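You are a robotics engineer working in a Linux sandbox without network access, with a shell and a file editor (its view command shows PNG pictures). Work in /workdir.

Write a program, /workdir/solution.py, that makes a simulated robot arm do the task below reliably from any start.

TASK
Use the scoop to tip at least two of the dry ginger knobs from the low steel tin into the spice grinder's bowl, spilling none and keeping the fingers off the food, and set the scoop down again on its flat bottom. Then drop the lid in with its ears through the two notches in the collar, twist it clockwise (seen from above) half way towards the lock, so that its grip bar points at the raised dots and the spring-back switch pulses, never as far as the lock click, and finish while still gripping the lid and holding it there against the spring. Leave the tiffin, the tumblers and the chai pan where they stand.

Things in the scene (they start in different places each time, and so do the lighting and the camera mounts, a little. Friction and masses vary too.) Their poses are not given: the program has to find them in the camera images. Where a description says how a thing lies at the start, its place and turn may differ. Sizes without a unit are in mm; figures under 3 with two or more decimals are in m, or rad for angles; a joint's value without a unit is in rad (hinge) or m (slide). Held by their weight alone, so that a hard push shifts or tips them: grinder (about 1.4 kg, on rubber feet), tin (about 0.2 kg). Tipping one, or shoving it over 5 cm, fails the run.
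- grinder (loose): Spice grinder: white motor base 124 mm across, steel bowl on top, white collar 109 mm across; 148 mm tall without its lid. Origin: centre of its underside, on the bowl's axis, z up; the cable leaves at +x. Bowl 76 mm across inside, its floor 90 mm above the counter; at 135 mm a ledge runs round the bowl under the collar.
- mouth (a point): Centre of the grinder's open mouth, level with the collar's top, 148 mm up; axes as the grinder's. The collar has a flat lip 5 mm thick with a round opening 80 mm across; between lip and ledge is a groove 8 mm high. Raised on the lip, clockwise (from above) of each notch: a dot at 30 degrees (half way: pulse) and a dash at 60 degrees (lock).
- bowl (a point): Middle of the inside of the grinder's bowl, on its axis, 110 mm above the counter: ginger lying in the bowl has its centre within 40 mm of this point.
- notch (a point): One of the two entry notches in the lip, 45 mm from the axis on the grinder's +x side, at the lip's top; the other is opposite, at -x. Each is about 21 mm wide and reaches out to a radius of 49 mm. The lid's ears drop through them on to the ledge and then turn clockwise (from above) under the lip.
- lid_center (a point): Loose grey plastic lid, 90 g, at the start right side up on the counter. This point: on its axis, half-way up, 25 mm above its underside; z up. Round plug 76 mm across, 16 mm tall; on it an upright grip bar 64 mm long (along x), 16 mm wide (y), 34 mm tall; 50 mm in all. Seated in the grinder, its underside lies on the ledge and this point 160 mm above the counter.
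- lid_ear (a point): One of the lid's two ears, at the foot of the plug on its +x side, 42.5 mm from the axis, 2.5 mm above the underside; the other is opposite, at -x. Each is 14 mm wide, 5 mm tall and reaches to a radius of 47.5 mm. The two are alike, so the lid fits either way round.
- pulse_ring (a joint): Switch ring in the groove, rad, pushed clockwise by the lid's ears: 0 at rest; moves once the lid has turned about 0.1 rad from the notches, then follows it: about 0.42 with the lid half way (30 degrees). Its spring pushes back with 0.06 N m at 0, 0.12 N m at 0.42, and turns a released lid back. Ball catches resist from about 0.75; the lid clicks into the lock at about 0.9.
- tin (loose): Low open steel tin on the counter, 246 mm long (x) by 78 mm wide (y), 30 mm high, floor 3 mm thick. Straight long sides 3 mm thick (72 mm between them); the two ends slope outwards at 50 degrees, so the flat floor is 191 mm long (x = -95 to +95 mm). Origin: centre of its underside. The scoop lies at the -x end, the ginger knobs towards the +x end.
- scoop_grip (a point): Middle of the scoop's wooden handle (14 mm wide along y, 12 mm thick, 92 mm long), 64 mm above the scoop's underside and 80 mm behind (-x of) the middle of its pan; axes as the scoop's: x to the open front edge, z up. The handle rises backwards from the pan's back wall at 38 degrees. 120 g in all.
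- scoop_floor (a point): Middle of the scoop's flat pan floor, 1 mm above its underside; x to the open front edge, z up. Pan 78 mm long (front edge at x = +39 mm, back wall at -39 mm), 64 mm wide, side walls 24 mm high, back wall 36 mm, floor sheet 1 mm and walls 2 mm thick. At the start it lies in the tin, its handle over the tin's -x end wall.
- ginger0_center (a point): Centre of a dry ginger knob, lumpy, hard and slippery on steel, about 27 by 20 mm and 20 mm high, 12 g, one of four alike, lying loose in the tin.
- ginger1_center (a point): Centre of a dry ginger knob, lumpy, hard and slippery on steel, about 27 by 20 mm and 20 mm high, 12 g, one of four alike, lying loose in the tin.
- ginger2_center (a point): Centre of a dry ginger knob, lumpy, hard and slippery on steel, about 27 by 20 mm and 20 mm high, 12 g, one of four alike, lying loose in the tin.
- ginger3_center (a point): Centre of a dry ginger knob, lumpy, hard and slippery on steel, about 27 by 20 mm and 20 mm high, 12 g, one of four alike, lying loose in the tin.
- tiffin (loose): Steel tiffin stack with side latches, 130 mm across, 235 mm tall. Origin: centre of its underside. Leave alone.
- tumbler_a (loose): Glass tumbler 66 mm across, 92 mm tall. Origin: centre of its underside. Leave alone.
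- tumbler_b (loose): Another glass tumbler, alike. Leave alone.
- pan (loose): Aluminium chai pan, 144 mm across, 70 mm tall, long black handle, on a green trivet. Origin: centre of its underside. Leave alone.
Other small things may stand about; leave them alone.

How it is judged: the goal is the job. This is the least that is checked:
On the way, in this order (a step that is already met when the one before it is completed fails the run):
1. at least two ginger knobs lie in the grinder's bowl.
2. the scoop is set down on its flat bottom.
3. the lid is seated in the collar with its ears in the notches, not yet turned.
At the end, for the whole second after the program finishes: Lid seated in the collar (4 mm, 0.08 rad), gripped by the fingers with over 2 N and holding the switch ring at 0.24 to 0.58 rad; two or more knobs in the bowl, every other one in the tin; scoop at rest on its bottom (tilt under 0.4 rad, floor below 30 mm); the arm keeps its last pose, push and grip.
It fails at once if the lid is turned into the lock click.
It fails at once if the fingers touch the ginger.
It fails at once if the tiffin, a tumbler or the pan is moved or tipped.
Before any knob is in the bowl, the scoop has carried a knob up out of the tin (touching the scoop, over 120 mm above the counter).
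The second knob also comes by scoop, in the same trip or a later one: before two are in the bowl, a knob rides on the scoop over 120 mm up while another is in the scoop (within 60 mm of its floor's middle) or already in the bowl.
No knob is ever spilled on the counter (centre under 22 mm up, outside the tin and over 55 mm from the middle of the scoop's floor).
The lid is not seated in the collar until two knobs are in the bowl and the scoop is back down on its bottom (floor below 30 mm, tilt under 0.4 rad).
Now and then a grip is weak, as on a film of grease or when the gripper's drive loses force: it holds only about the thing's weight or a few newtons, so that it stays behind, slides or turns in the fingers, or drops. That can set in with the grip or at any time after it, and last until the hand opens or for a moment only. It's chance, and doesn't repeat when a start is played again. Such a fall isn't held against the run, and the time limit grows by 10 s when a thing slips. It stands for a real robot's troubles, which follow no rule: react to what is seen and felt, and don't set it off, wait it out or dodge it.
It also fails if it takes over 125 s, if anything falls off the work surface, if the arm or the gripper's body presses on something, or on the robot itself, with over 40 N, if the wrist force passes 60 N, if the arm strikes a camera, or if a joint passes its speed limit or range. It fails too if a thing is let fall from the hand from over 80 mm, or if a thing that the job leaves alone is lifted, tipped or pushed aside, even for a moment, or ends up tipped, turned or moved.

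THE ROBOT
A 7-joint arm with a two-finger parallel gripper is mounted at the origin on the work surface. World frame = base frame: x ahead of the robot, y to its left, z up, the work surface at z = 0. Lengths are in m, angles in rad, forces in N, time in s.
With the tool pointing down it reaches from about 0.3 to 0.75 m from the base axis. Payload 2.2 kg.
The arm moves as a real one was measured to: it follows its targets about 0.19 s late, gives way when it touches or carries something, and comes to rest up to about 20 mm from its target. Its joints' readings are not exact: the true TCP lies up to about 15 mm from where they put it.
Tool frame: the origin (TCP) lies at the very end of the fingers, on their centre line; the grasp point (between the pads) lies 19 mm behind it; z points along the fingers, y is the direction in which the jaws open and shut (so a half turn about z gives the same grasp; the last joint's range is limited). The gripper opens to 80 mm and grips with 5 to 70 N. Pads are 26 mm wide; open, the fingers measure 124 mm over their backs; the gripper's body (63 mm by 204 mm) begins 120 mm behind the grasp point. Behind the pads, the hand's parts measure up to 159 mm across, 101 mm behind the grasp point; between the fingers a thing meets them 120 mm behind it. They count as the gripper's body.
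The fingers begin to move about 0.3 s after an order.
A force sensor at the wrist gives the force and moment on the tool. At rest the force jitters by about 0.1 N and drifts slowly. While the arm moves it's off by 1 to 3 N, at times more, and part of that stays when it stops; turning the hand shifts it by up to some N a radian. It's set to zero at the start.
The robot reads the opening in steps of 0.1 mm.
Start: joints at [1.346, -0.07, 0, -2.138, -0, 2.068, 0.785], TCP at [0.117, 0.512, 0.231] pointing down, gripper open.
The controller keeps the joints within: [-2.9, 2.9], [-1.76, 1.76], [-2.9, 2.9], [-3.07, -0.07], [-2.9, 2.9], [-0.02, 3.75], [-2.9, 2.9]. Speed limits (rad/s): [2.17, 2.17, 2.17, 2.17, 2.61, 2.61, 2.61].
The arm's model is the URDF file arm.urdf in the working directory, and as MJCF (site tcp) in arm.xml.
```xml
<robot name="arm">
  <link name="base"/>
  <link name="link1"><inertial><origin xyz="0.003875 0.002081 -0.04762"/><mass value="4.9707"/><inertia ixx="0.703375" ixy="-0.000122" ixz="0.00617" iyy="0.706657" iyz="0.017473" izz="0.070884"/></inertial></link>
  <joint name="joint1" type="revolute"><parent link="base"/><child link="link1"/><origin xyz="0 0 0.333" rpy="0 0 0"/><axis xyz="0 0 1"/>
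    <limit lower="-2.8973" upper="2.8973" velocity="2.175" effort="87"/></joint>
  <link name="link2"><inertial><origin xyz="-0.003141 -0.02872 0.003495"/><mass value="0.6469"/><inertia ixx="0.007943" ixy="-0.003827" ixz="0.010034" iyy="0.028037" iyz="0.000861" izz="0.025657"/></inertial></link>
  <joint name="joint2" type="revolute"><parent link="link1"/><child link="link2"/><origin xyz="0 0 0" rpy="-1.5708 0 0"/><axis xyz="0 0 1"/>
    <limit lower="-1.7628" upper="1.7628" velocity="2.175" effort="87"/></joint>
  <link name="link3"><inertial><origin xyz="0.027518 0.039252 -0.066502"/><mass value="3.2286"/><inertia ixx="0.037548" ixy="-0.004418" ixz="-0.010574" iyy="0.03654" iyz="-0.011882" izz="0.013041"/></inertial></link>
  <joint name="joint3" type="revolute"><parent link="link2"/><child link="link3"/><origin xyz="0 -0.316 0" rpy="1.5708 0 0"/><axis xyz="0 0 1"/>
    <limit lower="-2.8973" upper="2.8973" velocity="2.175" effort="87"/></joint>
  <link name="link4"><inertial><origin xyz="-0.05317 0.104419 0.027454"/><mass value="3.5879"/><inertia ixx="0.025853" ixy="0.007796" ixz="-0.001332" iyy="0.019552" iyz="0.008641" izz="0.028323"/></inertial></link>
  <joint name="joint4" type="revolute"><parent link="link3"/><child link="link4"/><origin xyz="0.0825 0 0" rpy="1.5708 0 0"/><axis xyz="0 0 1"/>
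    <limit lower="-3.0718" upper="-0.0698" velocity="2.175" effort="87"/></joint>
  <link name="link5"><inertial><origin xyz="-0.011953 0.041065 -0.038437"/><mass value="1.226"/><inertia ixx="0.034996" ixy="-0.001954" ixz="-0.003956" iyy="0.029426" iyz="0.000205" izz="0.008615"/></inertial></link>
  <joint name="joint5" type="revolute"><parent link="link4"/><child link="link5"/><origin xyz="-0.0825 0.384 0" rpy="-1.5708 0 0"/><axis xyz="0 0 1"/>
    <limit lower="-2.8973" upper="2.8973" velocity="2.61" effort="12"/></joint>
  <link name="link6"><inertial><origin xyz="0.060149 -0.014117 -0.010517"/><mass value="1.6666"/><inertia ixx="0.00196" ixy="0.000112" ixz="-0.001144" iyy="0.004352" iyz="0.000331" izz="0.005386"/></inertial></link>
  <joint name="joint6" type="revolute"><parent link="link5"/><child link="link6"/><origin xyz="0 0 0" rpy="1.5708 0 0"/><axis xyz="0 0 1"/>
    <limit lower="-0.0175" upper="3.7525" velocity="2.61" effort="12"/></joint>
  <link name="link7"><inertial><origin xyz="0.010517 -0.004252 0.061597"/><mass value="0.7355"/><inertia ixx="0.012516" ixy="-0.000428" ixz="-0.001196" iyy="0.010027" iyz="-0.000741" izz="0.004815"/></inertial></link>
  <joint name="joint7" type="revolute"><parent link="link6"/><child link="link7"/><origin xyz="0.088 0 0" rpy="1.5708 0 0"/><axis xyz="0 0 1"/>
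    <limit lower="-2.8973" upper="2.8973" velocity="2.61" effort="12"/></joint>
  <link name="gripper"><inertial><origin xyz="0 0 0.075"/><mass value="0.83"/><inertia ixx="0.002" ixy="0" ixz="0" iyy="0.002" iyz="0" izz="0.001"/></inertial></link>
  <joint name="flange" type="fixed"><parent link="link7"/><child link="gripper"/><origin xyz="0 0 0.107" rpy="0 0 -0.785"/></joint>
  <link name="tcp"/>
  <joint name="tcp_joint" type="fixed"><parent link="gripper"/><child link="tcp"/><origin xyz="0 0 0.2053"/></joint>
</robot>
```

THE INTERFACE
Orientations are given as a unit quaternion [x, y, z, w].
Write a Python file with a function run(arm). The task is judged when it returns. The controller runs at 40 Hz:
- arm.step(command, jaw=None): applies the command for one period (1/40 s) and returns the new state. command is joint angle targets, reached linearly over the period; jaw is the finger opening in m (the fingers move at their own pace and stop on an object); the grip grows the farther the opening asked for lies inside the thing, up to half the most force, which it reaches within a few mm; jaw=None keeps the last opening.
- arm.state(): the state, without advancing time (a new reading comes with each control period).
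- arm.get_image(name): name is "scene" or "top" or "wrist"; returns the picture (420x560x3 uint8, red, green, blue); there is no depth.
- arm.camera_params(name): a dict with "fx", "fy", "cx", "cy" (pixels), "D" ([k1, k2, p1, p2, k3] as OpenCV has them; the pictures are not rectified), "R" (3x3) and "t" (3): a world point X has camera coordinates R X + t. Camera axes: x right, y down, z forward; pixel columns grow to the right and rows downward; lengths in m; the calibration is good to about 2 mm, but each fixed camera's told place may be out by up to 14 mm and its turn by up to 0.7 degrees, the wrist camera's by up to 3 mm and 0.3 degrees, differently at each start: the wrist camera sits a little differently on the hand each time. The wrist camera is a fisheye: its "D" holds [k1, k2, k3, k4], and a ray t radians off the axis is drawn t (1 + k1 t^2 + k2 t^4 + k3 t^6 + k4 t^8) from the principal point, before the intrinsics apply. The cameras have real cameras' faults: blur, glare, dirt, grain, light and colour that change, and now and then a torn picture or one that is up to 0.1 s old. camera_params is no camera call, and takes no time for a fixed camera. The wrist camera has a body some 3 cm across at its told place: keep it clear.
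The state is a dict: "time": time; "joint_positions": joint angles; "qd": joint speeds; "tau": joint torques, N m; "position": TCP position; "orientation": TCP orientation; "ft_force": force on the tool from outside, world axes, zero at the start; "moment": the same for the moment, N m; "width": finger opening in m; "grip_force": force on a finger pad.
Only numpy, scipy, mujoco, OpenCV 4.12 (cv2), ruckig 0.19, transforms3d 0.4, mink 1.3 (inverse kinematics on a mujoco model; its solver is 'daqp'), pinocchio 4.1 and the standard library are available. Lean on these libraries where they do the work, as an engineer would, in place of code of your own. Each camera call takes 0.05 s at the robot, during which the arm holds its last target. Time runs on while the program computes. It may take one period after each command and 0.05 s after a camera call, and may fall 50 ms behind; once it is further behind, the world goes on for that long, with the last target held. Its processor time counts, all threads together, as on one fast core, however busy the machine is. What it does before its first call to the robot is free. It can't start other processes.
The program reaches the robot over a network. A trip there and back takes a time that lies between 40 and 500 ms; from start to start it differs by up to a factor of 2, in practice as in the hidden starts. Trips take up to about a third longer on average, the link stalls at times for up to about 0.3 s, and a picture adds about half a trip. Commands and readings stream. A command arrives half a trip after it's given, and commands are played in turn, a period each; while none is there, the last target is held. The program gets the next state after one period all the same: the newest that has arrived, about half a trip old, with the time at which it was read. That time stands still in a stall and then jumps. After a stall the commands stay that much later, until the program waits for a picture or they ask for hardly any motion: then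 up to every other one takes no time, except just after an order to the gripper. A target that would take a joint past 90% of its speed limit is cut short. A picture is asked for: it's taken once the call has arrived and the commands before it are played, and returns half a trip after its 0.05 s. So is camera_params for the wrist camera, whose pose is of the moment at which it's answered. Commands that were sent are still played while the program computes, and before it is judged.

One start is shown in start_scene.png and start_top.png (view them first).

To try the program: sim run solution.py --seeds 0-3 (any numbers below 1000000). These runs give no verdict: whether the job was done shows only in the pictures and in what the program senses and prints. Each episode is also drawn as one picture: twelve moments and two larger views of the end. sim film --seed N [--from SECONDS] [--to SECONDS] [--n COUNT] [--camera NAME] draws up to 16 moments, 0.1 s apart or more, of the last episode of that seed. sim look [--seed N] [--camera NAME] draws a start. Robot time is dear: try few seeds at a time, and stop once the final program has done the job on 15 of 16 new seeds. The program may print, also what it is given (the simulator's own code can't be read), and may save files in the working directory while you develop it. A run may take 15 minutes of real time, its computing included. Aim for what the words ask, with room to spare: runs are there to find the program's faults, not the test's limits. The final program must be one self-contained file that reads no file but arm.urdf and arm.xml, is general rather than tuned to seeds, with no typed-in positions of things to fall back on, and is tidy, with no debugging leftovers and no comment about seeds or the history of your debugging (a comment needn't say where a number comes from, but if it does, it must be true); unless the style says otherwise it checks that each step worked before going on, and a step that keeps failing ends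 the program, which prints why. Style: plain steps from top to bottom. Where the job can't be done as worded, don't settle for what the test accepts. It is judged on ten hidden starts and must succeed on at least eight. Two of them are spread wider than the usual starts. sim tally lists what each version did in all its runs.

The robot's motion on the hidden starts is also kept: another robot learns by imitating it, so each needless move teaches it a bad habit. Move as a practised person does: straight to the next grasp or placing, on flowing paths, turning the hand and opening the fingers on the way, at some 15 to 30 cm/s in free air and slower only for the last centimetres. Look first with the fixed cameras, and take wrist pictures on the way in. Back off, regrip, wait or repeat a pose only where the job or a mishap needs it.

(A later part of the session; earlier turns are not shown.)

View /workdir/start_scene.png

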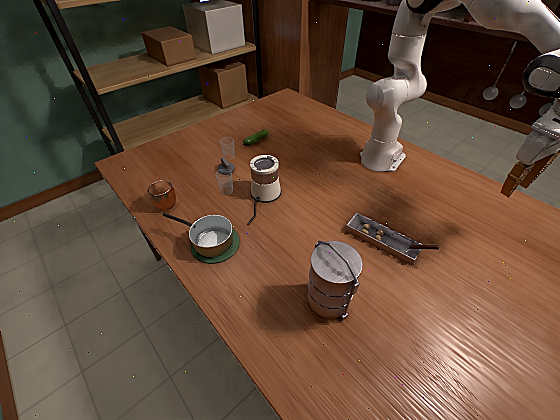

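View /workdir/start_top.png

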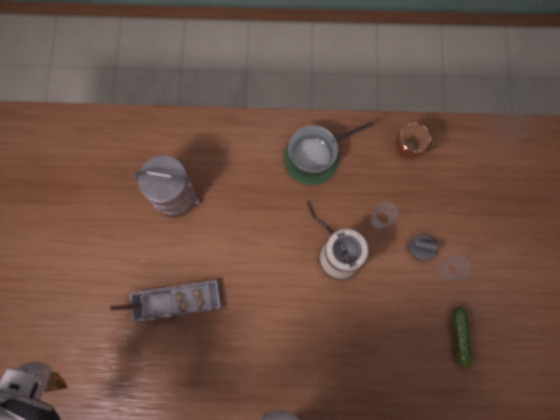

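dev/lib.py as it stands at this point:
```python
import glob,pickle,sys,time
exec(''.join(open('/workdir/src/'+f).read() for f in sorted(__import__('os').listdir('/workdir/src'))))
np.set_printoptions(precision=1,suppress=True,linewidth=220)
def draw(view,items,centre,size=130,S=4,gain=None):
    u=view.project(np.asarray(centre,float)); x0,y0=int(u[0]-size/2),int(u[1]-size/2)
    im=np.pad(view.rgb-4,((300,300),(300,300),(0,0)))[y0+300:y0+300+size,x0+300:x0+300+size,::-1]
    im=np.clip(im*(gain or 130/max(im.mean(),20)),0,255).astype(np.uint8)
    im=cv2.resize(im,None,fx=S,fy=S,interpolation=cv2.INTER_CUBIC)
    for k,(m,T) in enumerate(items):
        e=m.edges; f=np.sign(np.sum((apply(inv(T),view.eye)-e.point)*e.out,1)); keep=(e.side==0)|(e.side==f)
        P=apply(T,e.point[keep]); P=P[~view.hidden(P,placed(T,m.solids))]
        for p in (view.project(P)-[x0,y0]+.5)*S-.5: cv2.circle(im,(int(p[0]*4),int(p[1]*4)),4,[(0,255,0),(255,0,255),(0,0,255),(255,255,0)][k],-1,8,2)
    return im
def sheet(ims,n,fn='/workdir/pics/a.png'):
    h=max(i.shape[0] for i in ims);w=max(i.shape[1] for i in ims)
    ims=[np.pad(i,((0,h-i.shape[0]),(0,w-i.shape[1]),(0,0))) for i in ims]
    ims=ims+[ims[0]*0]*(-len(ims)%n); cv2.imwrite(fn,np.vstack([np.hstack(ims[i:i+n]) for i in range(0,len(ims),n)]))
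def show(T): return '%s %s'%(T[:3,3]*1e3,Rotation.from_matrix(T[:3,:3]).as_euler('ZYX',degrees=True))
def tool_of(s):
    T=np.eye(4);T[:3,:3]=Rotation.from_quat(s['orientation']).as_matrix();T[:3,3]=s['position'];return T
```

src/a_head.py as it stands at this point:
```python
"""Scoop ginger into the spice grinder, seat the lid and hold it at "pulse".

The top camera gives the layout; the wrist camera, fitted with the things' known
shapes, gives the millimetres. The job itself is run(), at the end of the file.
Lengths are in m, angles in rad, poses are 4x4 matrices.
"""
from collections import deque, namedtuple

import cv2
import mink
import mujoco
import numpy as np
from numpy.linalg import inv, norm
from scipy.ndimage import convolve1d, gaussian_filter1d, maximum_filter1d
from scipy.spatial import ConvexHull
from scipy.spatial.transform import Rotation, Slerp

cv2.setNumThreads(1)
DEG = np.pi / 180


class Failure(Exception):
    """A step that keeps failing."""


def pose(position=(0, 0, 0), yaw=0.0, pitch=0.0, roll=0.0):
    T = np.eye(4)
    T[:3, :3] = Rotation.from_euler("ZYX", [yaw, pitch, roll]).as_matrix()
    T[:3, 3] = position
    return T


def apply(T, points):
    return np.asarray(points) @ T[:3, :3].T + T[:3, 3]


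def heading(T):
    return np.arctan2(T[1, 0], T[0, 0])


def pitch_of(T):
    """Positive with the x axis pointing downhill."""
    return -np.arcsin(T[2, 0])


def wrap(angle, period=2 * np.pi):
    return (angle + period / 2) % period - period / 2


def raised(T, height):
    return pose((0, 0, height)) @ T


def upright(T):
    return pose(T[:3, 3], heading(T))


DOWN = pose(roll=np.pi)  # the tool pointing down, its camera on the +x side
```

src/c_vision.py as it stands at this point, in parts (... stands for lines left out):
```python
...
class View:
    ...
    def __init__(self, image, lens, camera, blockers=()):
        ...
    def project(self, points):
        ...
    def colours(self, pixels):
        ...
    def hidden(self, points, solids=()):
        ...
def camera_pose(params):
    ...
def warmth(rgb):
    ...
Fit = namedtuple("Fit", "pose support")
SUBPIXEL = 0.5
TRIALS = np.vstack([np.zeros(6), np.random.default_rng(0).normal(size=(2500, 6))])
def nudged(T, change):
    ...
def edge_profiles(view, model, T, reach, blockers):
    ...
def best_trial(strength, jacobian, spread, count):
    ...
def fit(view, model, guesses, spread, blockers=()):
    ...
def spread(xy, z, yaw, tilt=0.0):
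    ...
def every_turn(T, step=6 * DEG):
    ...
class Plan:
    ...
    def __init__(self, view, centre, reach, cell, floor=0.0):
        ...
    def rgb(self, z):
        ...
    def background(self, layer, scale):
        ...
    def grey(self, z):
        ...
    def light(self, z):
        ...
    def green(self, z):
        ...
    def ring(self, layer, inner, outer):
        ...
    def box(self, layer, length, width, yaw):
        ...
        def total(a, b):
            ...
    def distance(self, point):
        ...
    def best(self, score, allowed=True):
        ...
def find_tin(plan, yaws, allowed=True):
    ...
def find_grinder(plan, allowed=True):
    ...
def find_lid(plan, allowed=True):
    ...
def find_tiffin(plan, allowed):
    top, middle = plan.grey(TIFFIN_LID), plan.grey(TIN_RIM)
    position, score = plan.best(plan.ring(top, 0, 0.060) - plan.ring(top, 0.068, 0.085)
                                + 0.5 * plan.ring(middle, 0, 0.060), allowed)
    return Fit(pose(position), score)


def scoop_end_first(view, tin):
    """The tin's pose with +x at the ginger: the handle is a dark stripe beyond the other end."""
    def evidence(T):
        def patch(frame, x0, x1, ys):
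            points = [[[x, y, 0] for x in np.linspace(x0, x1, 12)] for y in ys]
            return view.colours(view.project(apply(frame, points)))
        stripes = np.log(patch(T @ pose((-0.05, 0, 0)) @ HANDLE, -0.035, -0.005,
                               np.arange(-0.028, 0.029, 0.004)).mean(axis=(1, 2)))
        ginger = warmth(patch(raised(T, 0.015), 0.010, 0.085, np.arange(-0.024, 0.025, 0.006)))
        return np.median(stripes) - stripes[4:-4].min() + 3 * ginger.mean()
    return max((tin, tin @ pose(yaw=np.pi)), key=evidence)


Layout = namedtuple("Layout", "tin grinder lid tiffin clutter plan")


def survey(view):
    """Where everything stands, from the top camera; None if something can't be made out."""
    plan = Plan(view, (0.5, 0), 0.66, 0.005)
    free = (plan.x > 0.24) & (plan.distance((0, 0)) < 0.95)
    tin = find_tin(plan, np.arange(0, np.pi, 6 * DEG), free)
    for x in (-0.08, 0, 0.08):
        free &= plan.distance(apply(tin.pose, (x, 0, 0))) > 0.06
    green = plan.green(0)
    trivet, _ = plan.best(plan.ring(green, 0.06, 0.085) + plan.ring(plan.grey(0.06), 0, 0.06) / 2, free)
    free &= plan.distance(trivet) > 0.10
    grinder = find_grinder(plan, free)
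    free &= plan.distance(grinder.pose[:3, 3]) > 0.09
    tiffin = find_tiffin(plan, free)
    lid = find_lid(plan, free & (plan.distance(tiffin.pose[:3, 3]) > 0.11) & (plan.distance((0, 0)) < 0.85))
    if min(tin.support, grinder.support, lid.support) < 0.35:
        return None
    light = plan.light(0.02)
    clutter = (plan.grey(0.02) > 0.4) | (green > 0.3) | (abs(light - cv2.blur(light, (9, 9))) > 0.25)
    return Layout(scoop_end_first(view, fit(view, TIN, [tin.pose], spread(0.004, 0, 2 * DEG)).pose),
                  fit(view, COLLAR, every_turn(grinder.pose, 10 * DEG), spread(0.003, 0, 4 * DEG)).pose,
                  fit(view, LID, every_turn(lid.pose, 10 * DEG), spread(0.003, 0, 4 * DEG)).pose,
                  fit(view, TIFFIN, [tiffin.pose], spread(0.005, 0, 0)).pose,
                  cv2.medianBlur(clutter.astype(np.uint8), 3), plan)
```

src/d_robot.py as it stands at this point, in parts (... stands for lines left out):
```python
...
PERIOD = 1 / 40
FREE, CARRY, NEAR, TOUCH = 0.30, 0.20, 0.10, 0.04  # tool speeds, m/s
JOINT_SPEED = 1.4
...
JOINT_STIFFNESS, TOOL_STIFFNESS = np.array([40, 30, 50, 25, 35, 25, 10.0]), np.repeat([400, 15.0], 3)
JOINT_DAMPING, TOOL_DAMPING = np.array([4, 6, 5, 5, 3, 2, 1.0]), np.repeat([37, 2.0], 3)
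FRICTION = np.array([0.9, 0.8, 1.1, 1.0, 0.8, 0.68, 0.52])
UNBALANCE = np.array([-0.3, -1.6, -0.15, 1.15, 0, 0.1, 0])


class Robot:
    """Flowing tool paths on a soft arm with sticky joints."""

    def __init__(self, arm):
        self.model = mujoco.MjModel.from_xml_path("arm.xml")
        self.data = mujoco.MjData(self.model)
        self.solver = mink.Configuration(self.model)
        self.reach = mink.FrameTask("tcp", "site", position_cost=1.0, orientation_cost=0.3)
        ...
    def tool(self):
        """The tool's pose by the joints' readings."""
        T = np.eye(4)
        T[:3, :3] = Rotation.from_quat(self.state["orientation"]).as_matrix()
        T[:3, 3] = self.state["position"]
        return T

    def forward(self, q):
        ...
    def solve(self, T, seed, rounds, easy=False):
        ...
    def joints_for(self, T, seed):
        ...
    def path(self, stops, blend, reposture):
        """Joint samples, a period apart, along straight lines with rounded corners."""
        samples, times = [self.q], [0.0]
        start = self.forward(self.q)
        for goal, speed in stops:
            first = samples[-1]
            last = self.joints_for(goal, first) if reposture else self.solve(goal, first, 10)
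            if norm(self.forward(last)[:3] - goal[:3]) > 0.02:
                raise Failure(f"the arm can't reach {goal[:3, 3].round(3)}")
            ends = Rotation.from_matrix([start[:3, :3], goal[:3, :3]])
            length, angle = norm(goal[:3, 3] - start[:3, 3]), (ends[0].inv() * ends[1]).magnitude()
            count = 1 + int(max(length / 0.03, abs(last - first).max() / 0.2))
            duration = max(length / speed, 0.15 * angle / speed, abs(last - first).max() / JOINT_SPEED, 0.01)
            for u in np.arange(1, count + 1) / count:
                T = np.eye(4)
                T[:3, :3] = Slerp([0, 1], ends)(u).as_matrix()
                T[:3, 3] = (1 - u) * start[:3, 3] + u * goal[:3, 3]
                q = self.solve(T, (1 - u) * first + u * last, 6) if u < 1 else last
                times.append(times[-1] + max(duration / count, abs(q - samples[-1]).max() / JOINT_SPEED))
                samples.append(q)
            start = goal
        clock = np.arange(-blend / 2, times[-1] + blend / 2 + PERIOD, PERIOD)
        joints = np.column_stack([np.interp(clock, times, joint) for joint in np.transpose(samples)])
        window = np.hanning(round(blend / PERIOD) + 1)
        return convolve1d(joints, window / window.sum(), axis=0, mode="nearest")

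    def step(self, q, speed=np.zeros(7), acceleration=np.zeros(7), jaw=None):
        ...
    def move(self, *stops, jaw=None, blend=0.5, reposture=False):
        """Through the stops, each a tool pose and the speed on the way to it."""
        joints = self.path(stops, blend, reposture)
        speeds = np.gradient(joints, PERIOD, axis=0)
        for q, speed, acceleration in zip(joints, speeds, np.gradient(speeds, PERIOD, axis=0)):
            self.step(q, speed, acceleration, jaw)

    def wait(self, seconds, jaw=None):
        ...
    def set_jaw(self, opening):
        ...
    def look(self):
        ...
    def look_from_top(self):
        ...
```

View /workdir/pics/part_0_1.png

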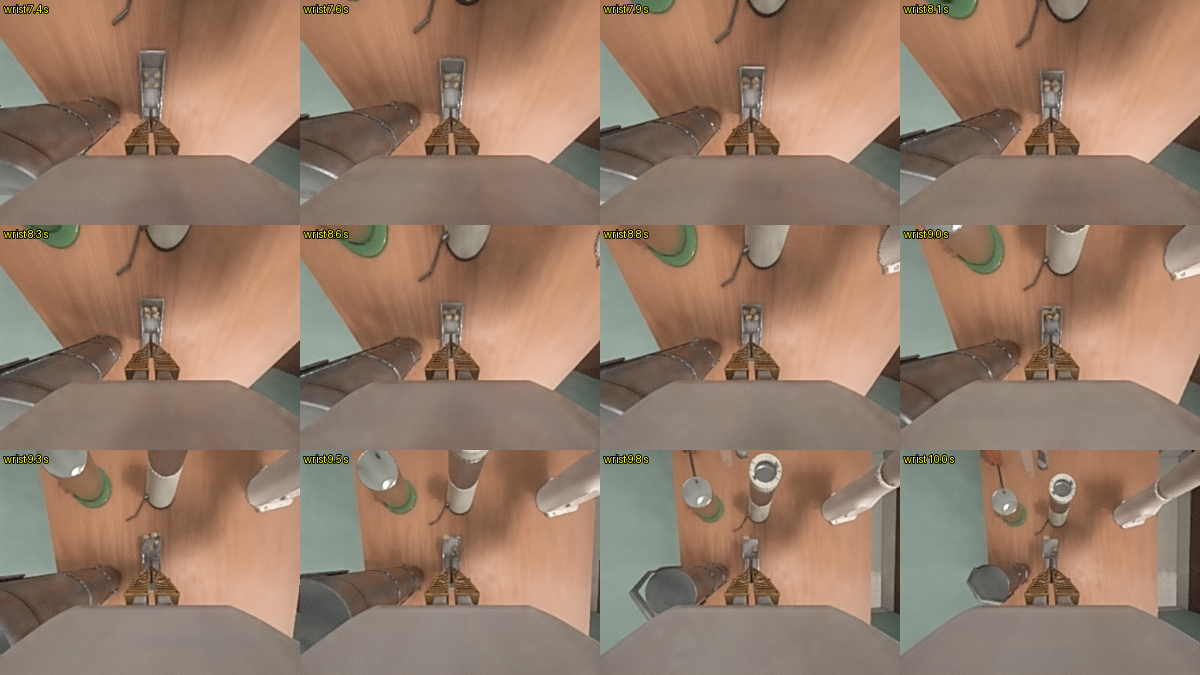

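```bash
cd /workdir; sed -i 's/^from scipy.ndimage import .*/from scipy.ndimage import convolve1d, gaussian_filter1d\nfrom scipy.optimize import least_squares/; s/import Rotation, Slerp/import Rotation/; s/^from collections import deque, namedtuple/import itertools\nfrom collections import deque, namedtuple/' src/a_head.py
python - <<'E'
s=open('src/a_head.py').read()
s=s.replace('''class Failure(Exception):
    """A step that keeps failing."""
''','''class Failure(Exception):
    """The job can't go on."""


class Mishap(Exception):
    """A step went wrong in a way that another try may mend."""
''').replace('''def pitch_of(T):''','''def bearing(T):
    """The direction of a place, seen from the arm's base."""
    return np.arctan2(T[1, 3], T[0, 3])


def pitch_of(T):''').replace('''def upright(T):
    return pose(T[:3, 3], heading(T))
''','''def at_height(T, z):
    return raised(T, z - T[2, 3])


def upright(T):
    return pose(T[:3, 3], heading(T))


def tilt(T):
    return np.arccos(min(T[2, 2], 1.0))


def apart(A, B):
    """The level distance between two poses."""
    return norm(A[:2, 3] - B[:2, 3])
''')
open('src/a_head.py','w').write(s)

s=open('src/c_vision.py').read()
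s=s.replace('''def scoop_end_first(''','''def find_scoop_pan(plan, allowed):
    grey = plan.grey(0.01)
    position, score = plan.best(plan.ring(grey, 0, 0.030) - plan.ring(grey, 0.052, 0.064), allowed)
    return Fit(pose(position), score)


def count_knobs(view, frame, inside):
    """How many ginger knobs lie on the steel in a region of a frame's x-y plane."""
    cell = 0.0015
    x, y = np.meshgrid(*[np.arange(-0.054, 0.054, cell)] * 2, indexing="ij")
    rgb = view.colours(view.project(apply(frame, np.dstack([x, y, 0 * x]))))
    region = inside(x, y)
    yellow = (rgb[..., 1] - rgb[..., 2]) / rgb.mean(2)
    ginger = ((yellow > np.percentile(yellow[region], 20) + 0.16) & region).astype(np.float32)
    disc = cv2.getStructuringElement(cv2.MORPH_ELLIPSE, (11, 11)).astype(np.float32)
    for count in range(4):
        cover = cv2.filter2D(ginger, -1, disc / disc.sum())
        cover += 0.1 * cv2.GaussianBlur(ginger, (0, 0), 4)
        peak = np.unravel_index(cover.argmax(), cover.shape)
        if cover[peak] < 0.65:
            return count
        ginger[np.hypot(x - x[peak], y - y[peak]) < 0.014] = 0
    return 4


def knobs_on_scoop(view, scoop):
    return count_knobs(view, scoop @ pose((0, 0, 0.010)), lambda x, y: (x > -0.037) & (x < 0.036) & (abs(y) < 0.029))


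def knobs_in_bowl(view, grinder):
    """Counted in the part of the bowl that shows through the mouth."""
    eye = apply(inv(grinder), view.eye)
    scale = (eye[2] - 0.103) / (eye[2] - COLLAR_TOP)
    mouth = eye[:2] * (1 - scale)
    return count_knobs(view, raised(grinder, 0.103), lambda x, y: (np.hypot(x, y) < 0.039)
                       & (np.hypot(x - mouth[0], y - mouth[1]) < 0.038 * scale))


def scoop_end_first(''')
s=s.replace('''    clutter = (plan.grey(0.02) > 0.4) | (green > 0.3) | (abs(light - cv2.blur(light, (9, 9))) > 0.25)
''','''    clutter = (plan.grey(0.02) > 0.3) | (green > 0.3) | (abs(light - cv2.blur(light, (9, 9))) > 0.25)
    room = cv2.distanceTransform(1 - cv2.medianBlur(clutter.astype(np.uint8), 3), cv2.DIST_L2, 3) * plan.cell
''').replace('''cv2.medianBlur(clutter.astype(np.uint8), 3), plan)''','''np.dstack([plan.x, plan.y, room]))''').replace('''"tin grinder lid tiffin clutter plan")''','''"tin grinder lid tiffin room")  # room: x, y, distance to the nearest thing''')
open('src/c_vision.py','w').write(s)
E
cat > src/d_robot.py <<'E'
# ---------------------------------------------------------------- the arm

PERIOD = 1 / 40
FREE, CARRY, NEAR, TOUCH = 0.30, 0.20, 0.10, 0.05  # tool speeds, m/s
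JOINT_SPEED = 1.4
FIRM_GRIP = 20.0  # N; a sound grip reads 35

# The arm's springs and dampers, as measured on it.
JOINT_STIFFNESS, TOOL_STIFFNESS = np.array([40, 30, 50, 25, 35, 25, 10.0]), np.repeat([400, 15.0], 3)
JOINT_DAMPING, TOOL_DAMPING = np.array([4, 6, 5, 5, 3, 2, 1.0]), np.repeat([37, 2.0], 3)


def twist(T):
    """The last joint's angle for a downward tool pose if the elbow stays up."""
    return 1.2 + wrap(np.pi / 4 + bearing(T) - heading(T) - 1.2)


class Drag:
    """The joint torques that the arm's own controller leaves to its springs: a bias and dry
    friction in each joint, and weight it doesn't know of. A Kalman filter learns them."""

    def __init__(self):
        self.values = np.r_[np.zeros(7), 0.9, 0.85, 0.85, 0.9, 0.8, 0.68, 0.53, 2.0, 0.01]
        self.covariance = np.diag(np.r_[np.full(7, 0.2), np.full(7, 0.15), 1.0, 0.01] ** 2)

    @staticmethod
    def terms(sense, lever, gravity):
        return np.c_[np.eye(7), np.diag(sense * (1 + 0.01 * abs(gravity))), lever, gravity]

    def torque(self, sense, lever, gravity):
        return self.terms(sense, lever, gravity) @ self.values

    def learn(self, torque, noise, speed, lever, gravity):
        moving = abs(speed) > 0.02
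        self.covariance[:7, :7] += np.diag(moving * 0.01 ** 2)
        H = self.terms(np.sign(speed), lever, gravity)[moving]
        gain = self.covariance @ H.T @ inv(H @ self.covariance @ H.T + np.diag(noise[moving] ** 2))
        self.values += gain @ np.clip(torque[moving] - H @ self.values, -0.6, 0.6)
        self.covariance -= gain @ H @ self.covariance


class Robot:
    """Flowing tool paths on a soft arm with sticky joints."""

    def __init__(self, arm):
        self.model = mujoco.MjModel.from_xml_path("arm.xml")
        self.data = mujoco.MjData(self.model)
        self.solver = mink.Configuration(self.model)
        self.reach = mink.FrameTask("tcp", "site", position_cost=1.0, orientation_cost=0.3)
        self.limits = [mink.ConfigurationLimit(self.model, min_distance_from_limits=0.07)]
        self.drag = Drag()

        self.arm, self.state = arm, arm.state()
        self.q = np.array(self.state["joint_positions"])
        self.sense = np.zeros(7)  # which way each joint last moved
        self.payload = 0.0  # N
        self.history = deque([self.state], maxlen=5)
        self.free_steps = 0
        self.lens = arm.camera_params("wrist")
        self.mount = inv(self.tool) @ camera_pose(self.lens)

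    @property
    def tool(self):
        """The tool's pose by the joints' readings."""
        T = np.eye(4)
        T[:3, :3] = Rotation.from_quat(self.state["orientation"]).as_matrix()
        T[:3, 3] = self.state["position"]
        return T

    @property
    def target(self):
        return self.forward(self.q)

    @property
    def empty(self):
        return self.state["width"] < 0.006

    @property
    def firm(self):
        return not self.empty and self.state["grip_force"] > FIRM_GRIP

    def forward(self, q):
        self.data.qpos[:] = q
        mujoco.mj_kinematics(self.model, self.data)
        T = np.eye(4)
        T[:3, :3], T[:3, 3] = self.data.site_xmat[0].reshape(3, 3), self.data.site_xpos[0]
        return T

    def nearest_joints(self, T, seed):
        self.solver.update(np.clip(seed, *(self.model.jnt_range + [0.07, -0.07]).T))
        self.reach.set_target(mink.SE3.from_matrix(T))
        for _ in range(12):
            step = mink.solve_ik(self.solver, [self.reach], 1.0, "daqp", damping=1e-5, limits=self.limits)
            self.solver.integrate_inplace(step / max(1, abs(step).max() / 0.3), 1.0)
            if abs(step).max() < 0.002:
                break
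        return self.solver.q

    def easy_joints(self, T):
        """Joints for a pose, the elbow swung out only as far as the last joint's range demands,
        and their strain: 0 at ease, over 1 at the limits."""
        def residuals(q):
            error = self.forward(q)[:3] - T[:3]
            return np.r_[100 * error[:, 3], 20 * error[:, :3].ravel(),
                         5 * max(q[6] - 2.62, 0), 2 * max(q[3] + 1.0, 0), 0.3 * q[2], 0.3 * max(q[1] - 0.9, 0)]
        swing = np.clip(3 * (twist(T) - 2.5), 0.01, 1.0)
        seed = [bearing(T) + 0.8 * swing, 0.5, -swing, -1.8, 0, 2.2, min(twist(T), 2.6)]
        low, high = (self.model.jnt_range + [0.1, -0.1]).T
        high[2] = 0.02
        found = least_squares(residuals, np.clip(seed, low, high), bounds=(low, high),
                              ftol=1e-3, max_nfev=30)
        return found.x, norm(found.fun) + 3 * norm(found.fun[:12])

    def path(self, stops, blend):
        """Joint samples, a period apart, along straight lines with rounded corners.
        The elbow is only rearranged on fast stretches."""
        samples, times = [self.q], [0.0]
        start = self.target
        for goal, speed in stops:
            first = samples[-1]
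            last = self.easy_joints(goal)[0] if speed > NEAR else self.nearest_joints(goal, first)
            angles, turn = Rotation.from_matrix([(T @ DOWN)[:3, :3] for T in (start, goal)]).as_euler("ZYX")
            turn -= angles
            turn[0] = wrap(bearing(goal) - bearing(start)) - twist(goal) + twist(start)
            shift = goal[:3, 3] - start[:3, 3]
            count = 1 + int(max(norm(shift) / 0.025, abs(last - first).max() / 0.12))
            duration = max(norm(shift) / speed, 0.12 * norm(turn) / speed, abs(last - first).max() / JOINT_SPEED, 0.01)
            for left in range(count, 0, -1):
                u = 1 - (left - 1) / count
                T = pose(start[:3, 3] + u * shift, *(angles + u * turn)) @ DOWN
                q = self.nearest_joints(T, samples[-1] + (last - samples[-1]) / left)
                if norm(self.forward(q)[:3] - T[:3]) > 0.02 or abs(q - samples[-1]).max() > 0.6:
                    raise Failure(f"the arm can't reach {goal[:3, 3].round(3)}")
                times.append(times[-1] + max(duration / count, abs(q - samples[-1]).max() / JOINT_SPEED))
                samples.append(q)
            start = goal
        clock = np.arange(-blend / 2, times[-1] + blend / 2 + PERIOD, PERIOD)
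        joints = np.column_stack([np.interp(clock, times, joint) for joint in np.transpose(samples)])
        window = np.hanning(round(blend / PERIOD) + 1)
        return convolve1d(joints, window / window.sum(), axis=0, mode="nearest")

    def dynamics(self, q, speed, acceleration):
        """Joint torques from gravity, from the motion, and per newton hanging from the tool."""
        model, data = self.model, self.data
        data.qpos[:], data.qvel[:], data.qacc[:] = q, 0, 0
        mujoco.mj_inverse(model, data)
        gravity = data.qfrc_inverse.copy()
        data.qvel[:], data.qacc[:] = speed, acceleration
        mujoco.mj_inverse(model, data)
        tip = np.zeros((3, 7))
        mujoco.mj_jacSite(model, data, tip, None, 0)
        return gravity, data.qfrc_inverse - gravity, tip[2]

    def learn_drag(self):
        before, now, after = self.history[0], self.history[len(self.history) // 2], self.history[-1]
        if before["time"] < now["time"] < after["time"] < before["time"] + 0.2:
            acceleration = (after["qd"] - before["qd"]) / (after["time"] - before["time"])
            gravity, inertia, lever = self.dynamics(now["joint_positions"], now["qd"], acceleration)
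            self.drag.learn(now["tau"] - gravity - inertia - self.payload * lever,
                            0.15 + 0.3 * abs(inertia) + 0.5 * abs(now["qd"]), now["qd"], lever, gravity)

    def step(self, q, speed=np.zeros(7), acceleration=np.zeros(7), jaw=None, free=False):
        """One period towards q: the target leads q by as much as the arm's springs must stretch."""
        gravity, inertia, lever = self.dynamics(q, speed, acceleration)
        flange = np.zeros((6, 7))
        mujoco.mj_jacBody(self.model, self.data, flange[:3], flange[3:], self.model.nbody - 1)
        stiffness = np.diag(JOINT_STIFFNESS) + flange.T * TOOL_STIFFNESS @ flange
        damping = np.diag(JOINT_DAMPING) + flange.T * TOOL_DAMPING @ flange
        self.sense = np.clip(self.sense + np.clip((q - self.q) / 0.0004, -0.4, 0.4), -1, 1)
        torque = inertia + damping @ speed + self.payload * lever + self.drag.torque(self.sense, lever, gravity)
        target = np.clip(q + np.linalg.solve(stiffness, torque), *(self.model.jnt_range + [0.02, -0.02]).T)
        self.q, self.state = q, self.arm.step(target, jaw)
        self.history.append(self.state)
        self.free_steps = self.free_steps + 1 if free else 0
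        if self.free_steps > 16:
            self.learn_drag()

    def move(self, *stops, jaw=None, blend=0.5, contact=False, alarm=None):
        """Through the stops, each a tool pose and the speed on the way to it.

        contact: the move is meant to touch something. It brakes and raises a Mishap
        if alarm() gives a reason, or if the hand runs into something hard."""
        joints = self.path(stops, blend)
        speeds = np.gradient(joints, PERIOD, axis=0)
        accelerations = np.gradient(speeds, PERIOD, axis=0)
        self.free_steps = 0
        force = self.state["ft_force"]
        for k in range(len(joints)):
            self.step(joints[k], speeds[k], accelerations[k], jaw, not contact)
            pushed = norm(self.state["ft_force"]) > max(norm(force) + 5, 20)
            reason = "the hand ran into something" if pushed else alarm and alarm()
            if reason:
                for share in np.linspace(0.9, 0, 3 if pushed else 10):
                    self.step(self.q + share * speeds[k] * PERIOD, share * speeds[k])
                raise Mishap(reason)

    def wait(self, seconds, jaw=None):
        for _ in range(round(seconds / PERIOD)):
            self.step(self.q, jaw=jaw)

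    def look(self, after=0.1, jaw=None):
        """A wrist picture, taken at rest; with jaw, once the fingers have got there."""
        self.wait(after, jaw)
        image = self.arm.get_image("wrist")
        self.state = self.arm.state()
        return View(image, self.lens, self.tool @ self.mount, finger_solids(self.tool, self.state["width"]))

    def look_from_top(self):
        params = self.arm.camera_params("top")
        return View(self.arm.get_image("top"), params, camera_pose(params))


E
cat > src/e_plan.py <<'E'
# ---------------------------------------------------------------- choosing how to hold the scoop

# Points on the hand's outside, in the tool frame: fingers, their holders, body, camera, wrist.
HAND = np.array([point for xs, ys, zs in [
    ((-0.013, 0.013), (-0.045, 0.045), (-0.065,)),
    ((-0.02, 0.02), (-0.062, 0.062), (-0.12,)),
    ((-0.032, 0, 0.032), np.linspace(-0.102, 0.102, 7), (-0.139, -0.16, -0.18, -0.205)),
    ((0.063, 0.095), (-0.021, 0.011), (-0.169, -0.201)),
    ((-0.05, 0.05), (-0.05, 0.05), (-0.25, -0.31)),
] for point in itertools.product(xs, ys, zs)])
ROOM = 0.012  # wanted between the hand and the tiffin or the grinder
SCOOP_START = -0.052  # along the tin, with its back at the foot of the -x end wall

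# along: the fingers' place on the handle, from its middle towards the pan; lean: of the hand
# over the pan; roll: of the hand as it takes hold; dip: extra nose-down pitch in the tin.
Hold = namedtuple("Hold", "along lean roll dip")


def clearance(tools, tiffin, grinder):
    """The least distance of the hand, at any of the poses, from the tiffin and the grinder."""
    points = np.concatenate([apply(T, HAND) for T in tools])
    r, z = norm(points[:, :2] - tiffin[:2, 3], axis=1), points[:, 2] - tiffin[2, 3]
    arch = 0.6 * (r - 0.032) + 0.8 * (z - 0.235)
    from_tiffin = np.maximum.reduce([r - 0.078, z - 0.235, arch])
    from_grinder = np.maximum(norm(points[:, :2] - grinder[:2, 3], axis=1) - 0.062, z - 0.15)
    return min(from_tiffin.min(), from_grinder.min())


def handle_grip(hold, roll=0.0):
    """The tool's pose in the scoop's frame."""
    return (pose(apply(HANDLE, (hold.along, 0, 0)), roll=roll) @ pose(pitch=hold.lean)
            @ DOWN @ pose((0, 0, 0.015)))


def backed_off(tool, distance):
    return tool @ pose((0, 0, -distance))


def lip_at(frame, x, z, pitch):
    """The scoop's pose with its front edge at (x, 0, z) in a frame."""
    return frame @ pose((x, 0, z), pitch=pitch) @ pose((-SCOOP_LIP, 0, 0))


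def stroke(tin, start, dip):
    """Scoop poses and speeds: pressed along the floor from start to the far end, up the end
    wall, then nose up so that the knobs slide to the back, and out above the grinder's height."""
    end, floor = TIN_FLOOR_END, TIN_FLOOR - 0.005
    keys = [(min(start + 0.012, end), floor, 4 * DEG + dip, NEAR),
            (max(start + 0.012, end - 0.02), floor, 4 * DEG + dip, NEAR),
            (end + 0.004, floor, 4 * DEG + dip, TOUCH),
            (end + 0.022, 0.022, -11 * DEG + 1.3 * dip, TOUCH),
            (end + 0.010, 0.060, -24 * DEG + 1.5 * dip, NEAR),
            (end, 0.13, -24 * DEG, CARRY),
            (end, 0.20, -18 * DEG, CARRY)]
    return [(lip_at(tin, x, z, pitch), speed) for x, z, pitch, speed in keys]


def choose_hold(robot, scoop, tin, tiffin, grinder):
    """The hold that is steadiest (near the pan) and easiest for the arm, of those that keep
    the hand clear of the tiffin and the grinder."""
    start = SCOOP_START + SCOOP_LIP
    costs = {}
    for lean in np.array([0, 12, 24, 36]) * DEG:
        grip = handle_grip(Hold(0, lean, 0, 0))
        strain = max(robot.easy_joints(T @ grip)[1] for T in (raised(scoop, 0.05), stroke(tin, start, 0)[5][0]))
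        costs[lean] = 2 * strain + 10 * max(strain - 0.9, 0) + (lean / (36 * DEG)) ** 2
    away = np.sign(apply(inv(scoop), tiffin[:3, 3])[1])
    strokes = {dip: [T for T, _ in stroke(tin, start, dip)[:6]] for dip in np.array([0, 5, 10]) * DEG}
    for poses in strokes.values():
        poses += [lip_at(tin, x, 0, pitch_of(poses[0])) for x in (0.025, 0.05)]

    def effort(hold):
        return costs[hold.lean] + 20 * (0.02 - hold.along) + 0.15 * abs(hold.roll) / DEG + 0.06 * hold.dip / DEG

    best, best_cost = None, np.inf
    holds = itertools.starmap(Hold, itertools.product((0.02, 0, -0.024), costs, away * np.array([0, 4, 8]) * DEG, strokes))
    for hold in sorted(holds, key=effort):
        if effort(hold) > best_cost:
            break
        grip, taking = handle_grip(hold), scoop @ handle_grip(hold, hold.roll)
        room = clearance([taking, backed_off(taking, 0.04), *(T @ grip for T in strokes[hold.dip])], tiffin, grinder)
        cost = effort(hold) + 400 * max(ROOM - room, 0)
        if cost < best_cost:
            best, best_cost = hold, cost
    return best


def pouring_heading(robot, grinder, scoop, grip):
    """The scoop's heading at the mouth: near the present one, and easy for the arm."""
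    def cost(yaw):
        mouth = pose(grinder[:3, 3] + (0, 0, COLLAR_TOP), yaw)
        strain = sum(robot.easy_joints(lip_at(mouth, 0, 0.02, pitch) @ grip)[1] for pitch in (-15 * DEG, 40 * DEG))
        return strain + 0.5 * abs(wrap(yaw - heading(scoop)))
    return min(bearing(grinder) - np.array([60, 75, 90]) * DEG, key=cost)


def resting_place(room, scoop, grip, tiffin, grinder):
    """The nearest bare patch of counter, within easy reach, to lay the scoop on."""
    x, y, free = room[::3, ::3].reshape(-1, 3).T
    cell = room[1, 0, 0] - room[0, 0, 0]
    for k in np.argsort(np.hypot(x - scoop[0, 3], y - scoop[1, 3])):
        if free[k] > 0.075 and 0.30 < np.hypot(x[k], y[k]) < 0.65:
            place = pose((x[k], y[k], grinder[2, 3]), np.arctan2(y[k], x[k]) - 70 * DEG)
            i, j = np.round((apply(place, (-0.085, 0, 0))[:2] - room[0, 0, :2]) / cell).astype(int)
            if (room[i, j, 2] > 0.05 and apart(place, grinder) > 0.14
                    and clearance([place @ grip], tiffin, grinder) > 0.03):
                return place
    raise Failure("there is no room on the counter to lay the scoop down")


E
rm src/e_job.py; cat > dev/t5.py <<'E'
from lib import *
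d=pickle.load(open(sorted(glob.glob('data/p1*'))[0],'rb'));P={p['tag']:p for p in d['pics']}
class A:
    def state(s): return P['start']['st']
    def camera_params(s,n): return P['start']['p']
r=Robot(A());q0=r.q.copy();rng=np.random.default_rng(0);W=float(sys.argv[1]);n=0;bad=0
np.set_printoptions(precision=2);leans=[];TT=[]
while n<100:
    tin=pose((.51+W*rng.uniform(-.12,.12),.21+W*rng.uniform(-.11,.11),0),(-90+W*rng.uniform(-17,17))*DEG)
    tif=pose((.735+W*rng.uniform(-.05,.05),.335+W*rng.uniform(-.05,.05),0));gr=pose((.53+W*rng.uniform(-.12,.12),-.07+W*rng.uniform(-.1,.1),0))
    a=apply(inv(tin),tif[:3,3]);b=apply(inv(tin),gr[:3,3])
    if np.hypot(max(abs(a[0]+.0)-.13,0),a[1])<.128 or np.hypot(max(abs(b[0])-.123,0),max(abs(b[1])-.039,0))<.075: continue
    n+=1;r.q=q0;scoop=tin@pose((-.052,0,.003));t=time.process_time();h=choose_hold(r,scoop,tin,tif,gr);TT.append(time.process_time()-t);grip=handle_grip(h);msg='';cl=9;out=[];leans.append(h.lean/DEG)
    def go(*st):
        global cl
        J=r.path(st,.5);r.q=J[-1];cl=min(cl,clearance([r.forward(q) for q in J[::2]],tif,gr));out.append((len(J)/40,abs(np.diff(J,2,axis=0)).max()*1600,J[:,6].max()))
    try:
        tk=scoop@handle_grip(h,h.roll);go((backed_off(tk,.1),FREE));qh=r.q;go((backed_off(tk,.025),CARRY),(tk,NEAR))
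        go(*[(T@grip,v) for T,v in stroke(tin,-.013,h.dip)])
        yaw=pouring_heading(r,gr,r.target@inv(grip),grip);m=pose(gr[:3,3]+(0,0,.148),yaw)
        go((lip_at(m,-.017,.03,-12*DEG)@grip,CARRY));go((lip_at(m,-.017,.013,5*DEG)@grip,NEAR),(lip_at(m,-.017,.008,40*DEG)@grip,.07),(lip_at(m,-.06,.03,30*DEG-h.lean)@grip,CARRY))
    except Failure as e: msg=str(e)
    o=np.array(out)
    if msg or cl<.008 or o[:,1].max()>9:
        bad+=bool(msg or cl<0);print(tin[:2,3],'%.0f'%(heading(tin)/DEG),'tif',a[:2],'hold',h.along,np.array(h[1:])/DEG,'clear %.0f'%(cl*1e3),'T',o[:,0] if len(o) else '',o[:,1].max().round() if len(o) else '',msg)
print(bad,np.unique(np.round(leans),return_counts=True),np.mean(TT),np.max(TT))
E
python dev/t5.py 1; python dev/t5.py 1.3
```

```text
[0.5  0.28] -99 tif [-0.08  0.18] hold 0.02 [24.  4. 10.] clear 7 T [1.98 1.18 4.22] 6.0 the arm can't reach [ 0.47 -0.02  0.19]
[0.63 0.31] -91 tif [-0.03  0.13] hold -0.024 [12.  0. 10.] clear -26 T [2.27 1.15 3.77 1.82 2.62] 6.0 
[0.41 0.18] -92 tif [-0.18  0.37] hold 0.02 [0. 0. 0.] clear 9000 T   the arm can't reach [0.41 0.29 0.14]
[0.46 0.25] -75 tif [-0.05  0.26] hold 0.02 [0. 0. 0.] clear 84 T [1.93 1.15 3.6 ] 6.0 the arm can't reach [0.39 0.03 0.19]
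[0.39 0.27] -74 tif [0.05 0.35] hold 0.02 [0. 0. 0.] clear 146 T [2.12 1.18 3.6 ] 6.0 the arm can't reach [0.4  0.08 0.19]
[0.44 0.23] -87 tif [-0.04  0.35] hold 0.02 [0. 0. 0.] clear 99 T [2.1  1.15 3.6 ] 6.0 the arm can't reach [0.5  0.1  0.19]
[0.43 0.19] -105 tif [-0.19  0.29] hold 0.02 [0. 0. 0.] clear 54 T [2.52 1.15 3.6 ] 6.0 the arm can't reach [0.44 0.11 0.19]
[0.5 0.3] -81 tif [0.05 0.27] hold 0.02 [0. 0. 0.] clear 89 T [1.93 1.18 3.6 ] 6.0 the arm can't reach [ 0.41 -0.03  0.19]
[0.57 0.23] -104 tif [-0.1   0.13] hold -0.024 [ 0.  8. 10.] clear -7 T [2.33 1.15 3.7  2.12 2.5 ] 7.0 
[0.42 0.26] -97 tif [-0.15  0.27] hold 0.02 [0. 0. 0.] clear 86 T [2.3  1.18 3.6 ] 6.0 the arm can't reach [0.53 0.05 0.19]
[0.47 0.31] -100 tif [-0.03  0.27] hold 0.02 [12.  0.  0.] clear 84 T [1.95 1.15 3.6 ] 6.0 the arm can't reach [0.41 0.13 0.19]
[0.58 0.22] -99 tif [-0.09  0.15] hold -0.024 [ 0.  8. 10.] clear 2 T [2.23 1.15 3.65 1.65 2.48] 7.0 
[0.55 0.23] -104 tif [-0.15  0.13] hold -0.024 [36.  8.  0.] clear -1 T [2.15 1.18 3.77 1.45 2.95] 7.0 
[0.51 0.19] -106 tif [-0.23  0.13] hold 0.02 [12.  0.  0.] clear 29 T [2.17 1.15 3.6 ] 6.0 the arm can't reach [0.42 0.12 0.19]
[0.56 0.3 ] -79 tif [-0.03  0.16] hold -0.024 [ 0.  0. 10.] clear 1 T [1.93 1.18 3.62 2.2  2.7 ] 7.0 
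[0.57 0.21] -91 tif [-0.1   0.15] hold -0.024 [ 0.  8. 10.] clear 1 T [2.1  1.18 3.6  1.48 2.48] 7.0 
[0.44 0.24] -80 tif [-0.01  0.31] hold 0.02 [0. 0. 0.] clear 134 T [2.   1.15 3.6 ] 6.0 the arm can't reach [0.39 0.05 0.19]
[0.47 0.17] -88 tif [-0.17  0.28] hold 0.02 [0. 0. 0.] clear 61 T [2.08 1.15 3.6 ] 6.0 the arm can't reach [0.48 0.07 0.19]
[0.39 0.21] -101 tif [-0.24  0.35] hold 0.02 [0. 0. 0.] clear 9000 T   the arm can't reach [0.41 0.32 0.14]
[0.51 0.14] -97 tif [-0.19  0.21] hold 0.02 [0. 0. 0.] clear 37 T [2.17 1.15 3.6 ] 5.0 the arm can't reach [0.37 0.04 0.19]
[0.58 0.29] -96 tif [-0.07  0.15] hold -0.024 [ 0.  0. 10.] clear -4 T [2.23 1.15 3.73 2.17 2.48] 6.0 
[0.46 0.26] -88 tif [-0.06  0.32] hold 0.02 [0. 0. 0.] clear 139 T [2.   1.15 3.6 ] 6.0 the arm can't reach [0.5  0.02 0.19]
[0.54 0.3 ] -101 tif [-0.03  0.16] hold -0.024 [ 0.  0. 10.] clear 2 T [2.27 1.15 3.73] 6.0 the arm can't reach [0.37 0.09 0.21]
[0.43 0.28] -106 tif [-0.13  0.27] hold 0.02 [12.  0.  0.] clear 86 T [2.12 1.15 3.6 ] 6.0 the arm can't reach [0.46 0.03 0.19]
[0.51 0.26] -96 tif [-0.08  0.26] hold 0.02 [0. 0. 0.] clear 79 T [2.05 1.18 3.6 ] 6.0 the arm can't reach [0.36 0.09 0.19]
[0.5  0.28] -101 tif [-0.14  0.24] hold 0.02 [12.  0.  0.] clear 65 T [2.02 1.15 3.6 ] 6.0 the arm can't reach [ 0.44 -0.04  0.19]
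[0.59 0.24] -98 tif [-0.11  0.15] hold -0.024 [ 0.  8. 10.] clear 7 T [2.25 1.15 3.7  1.7  2.48] 6.0 
[0.49 0.32] -93 tif [-0.06  0.21] hold 0.02 [12.  0.  0.] clear 29 T [1.93 1.15 3.6 ] 6.0 the arm can't reach [0.46 0.07 0.19]
[0.46 0.23] -95 tif [-0.14  0.29] hold 0.02 [0. 0. 0.] clear 107 T [2.12 1.15 3.6 ] 6.0 the arm can't reach [0.41 0.07 0.19]
[0.39 0.12] -102 tif [-0.22  0.29] hold 0.02 [0. 0. 0.] clear 9000 T   the arm can't reach [0.42 0.24 0.14]
[0.48 0.12] -85 tif [-0.18  0.3 ] hold 0.02 [0. 0. 0.] clear 119 T [2.08 1.32] 6.0 the arm can't reach [0.48 0.13 0.2 ]
[0.41 0.18] -96 tif [-0.2   0.32] hold 0.02 [0. 0. 0.] clear 9000 T   the arm can't reach [0.42 0.3  0.14]
[0.57 0.21] -78 tif [-0.12  0.14] hold -0.024 [ 0.  8. 10.] clear 0 T [2.02 1.15 3.7  1.57 2.48] 6.0 
[0.5  0.28] -79 tif [0.02 0.26] hold 0.02 [0. 0. 0.] clear 84 T [1.9  1.15 3.6 ] 6.0 the arm can't reach [0.36 0.08 0.19]
29 (array([ 0., 12., 24., 36.]), array([54, 20, 22,  4])) 0.09955315712000021 0.15622756900000034
[0.57 0.25] -82 tif [-0.01  0.16] hold -0.024 [ 0.  0. 10.] clear 1 T [2.02 1.18 3.65 1.57 2.48] 7.0 
[0.61 0.29] -102 tif [-0.02  0.17] hold -0.024 [12.  0. 10.] clear -2 T [2.33 1.15 3.77 2.48 2.62] 6.0 
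[0.49 0.29] -102 tif [-0.06  0.17] hold -0.024 [ 0.  0. 10.] clear 9 T [2.27 1.15 3.67] 6.0 the arm can't reach [ 0.41 -0.01  0.21]
[0.36 0.29] -69 tif [0.12 0.37] hold 0.02 [0. 0. 0.] clear 260 T [2.48 1.23] 8.0 the arm can't reach [0.35 0.3  0.2 ]
[0.41 0.23] -85 tif [-0.02  0.38] hold 0.02 [0. 0. 0.] clear 100 T [2.25 1.15 3.6 ] 6.0 the arm can't reach [0.5  0.12 0.19]
[0.41 0.18] -109 tif [-0.22  0.3 ] hold 0.02 [0. 0. 0.] clear 9000 T   the arm can't reach [0.45 0.29 0.14]
[0.5  0.33] -78 tif [0.1  0.27] hold 0.02 [0. 0. 0.] clear 103 T [1.9  1.18 3.6 ] 6.0 the arm can't reach [ 0.39 -0.06  0.19]
[0.46 0.34] -103 tif [-0.    0.29] hold 0.02 [12.  0.  0.] clear 104 T [2.   1.18 3.6 ] 6.0 the arm can't reach [0.38 0.15 0.19]
[0.6  0.23] -102 tif [-0.07  0.13] hold -0.024 [ 0.  0. 10.] clear -18 T [2.35 1.15 3.73 1.75 2.48] 6.0 
[0.57 0.33] -76 tif [-0.01  0.13] hold -0.024 [ 0.  0. 10.] clear -14 T [1.95 1.18 3.62 2.4  2.75] 7.0 
[0.53 0.33] -95 tif [-0.06  0.16] hold -0.024 [ 0.  0. 10.] clear -0 T [2.17 1.15 3.73 2.7  2.48] 6.0 
[0.42 0.25] -77 tif [0.03 0.33] hold 0.02 [0. 0. 0.] clear 153 T [2.08 1.15 3.6 ] 6.0 the arm can't reach [0.37 0.05 0.19]
[0.46 0.15] -88 tif [-0.19  0.3 ] hold 0.02 [0. 0. 0.] clear 54 T [2.15 1.18 3.6 ] 6.0 the arm can't reach [0.44 0.06 0.19]
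[0.36 0.21] -104 tif [-0.28  0.38] hold 0.02 [0. 0. 0.] clear 9000 T   the arm can't reach [0.39 0.32 0.14]
[0.51 0.12] -99 tif [-0.2  0.2] hold 0.02 [0. 0. 0.] clear 39 T [2.23 1.15 3.6 ] 5.0 the arm can't reach [0.34 0.03 0.19]
[0.6  0.32] -98 tif [-0.05  0.13] hold -0.024 [12.  0. 10.] clear -27 T [2.23 1.15 3.77 2.38 2.62] 7.0 
[0.44 0.28] -87 tif [-0.03  0.35] hold 0.02 [0. 0. 0.] clear 167 T [2.02 1.15 3.6 ] 6.0 the arm can't reach [0.5  0.01 0.19]
[0.55 0.32] -105 tif [0.   0.14] hold -0.024 [12.  0. 10.] clear -18 T [2.15 1.15 3.77] 6.0 the arm can't reach [0.38 0.11 0.21]
[0.41 0.3 ] -111 tif [-0.14  0.28] hold 0.02 [12.  0.  0.] clear 101 T [2.4  1.18 3.6 ] 7.0 the arm can't reach [0.44 0.02 0.19]
[0.51 0.27] -98 tif [-0.07  0.27] hold 0.02 [12.  0.  0.] clear 91 T [2.   1.15 3.6 ] 6.0 the arm can't reach [0.35 0.11 0.19]
[0.41 0.19] -95 tif [-0.16  0.26] hold 0.02 [0. 0. 0.] clear 9000 T   the arm can't reach [0.42 0.3  0.14]
[0.5 0.3] -104 tif [-0.15  0.25] hold 0.02 [12.  0.  0.] clear 72 T [2.02 1.18 3.6 ] 6.0 the arm can't reach [ 0.42 -0.07  0.19]
[0.58 0.31] -73 tif [0.07 0.14] hold -0.024 [0. 0. 0.] clear 2 T [1.98 1.18 3.62 2.25 2.7 ] 7.0 
[0.62 0.25] -100 tif [-0.1   0.13] hold -0.024 [ 0.  8. 10.] clear -6 T [2.35 1.15 3.83 1.8  2.48] 6.0 
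[0.65 0.27] -72 tif [-0.05  0.17] hold -0.024 [ 0.  0. 10.] clear 5 T [2.2  1.18 3.67 2.6  2.7 ] 8.0 
[0.48 0.35] -94 tif [-0.04  0.21] hold 0.02 [12.  0.  0.] clear 25 T [1.9  1.18 3.6 ] 6.0 the arm can't reach [0.44 0.07 0.19]
[0.45 0.24] -96 tif [-0.14  0.31] hold 0.02 [0. 0. 0.] clear 113 T [2.17 1.15 3.6 ] 6.0 the arm can't reach [0.39 0.07 0.19]
[0.36 0.1 ] -105 tif [-0.26  0.3 ] hold 0.02 [0. 0. 0.] clear 9000 T   the arm can't reach [0.39 0.21 0.14]
[0.38 0.18] -98 tif [-0.23  0.34] hold 0.02 [0. 0. 0.] clear 9000 T   the arm can't reach [0.39 0.29 0.14]
[0.49 0.3 ] -75 tif [0.06 0.27] hold 0.02 [0. 0. 0.] clear 89 T [1.9  1.15 3.6 ] 6.0 the arm can't reach [0.33 0.08 0.19]
[0.41 0.2 ] -86 tif [-0.17  0.37] hold 0.02 [0. 0. 0.] clear 9000 T   the arm can't reach [0.4  0.32 0.14]
[0.46 0.29] -78 tif [0.05 0.28] hold 0.02 [0. 0. 0.] clear 98 T [1.95 1.15 3.6 ] 6.0 the arm can't reach [ 0.46 -0.    0.19]
[0.57 0.22] -93 tif [-0.06  0.18] hold -0.024 [ 0.  0. 10.] clear 13 T [2.17 1.18 3.62] 7.0 the arm can't reach [0.39 0.04 0.21]
[0.52 0.28] -89 tif [-0.06  0.26] hold 0.02 [0. 0. 0.] clear 80 T [1.98 1.18 3.6 ] 6.0 the arm can't reach [0.36 0.08 0.19]
31 (array([ 0., 12., 24., 36.]), array([52, 25, 19,  4])) 0.0998181621400001 0.16409579799999996
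```

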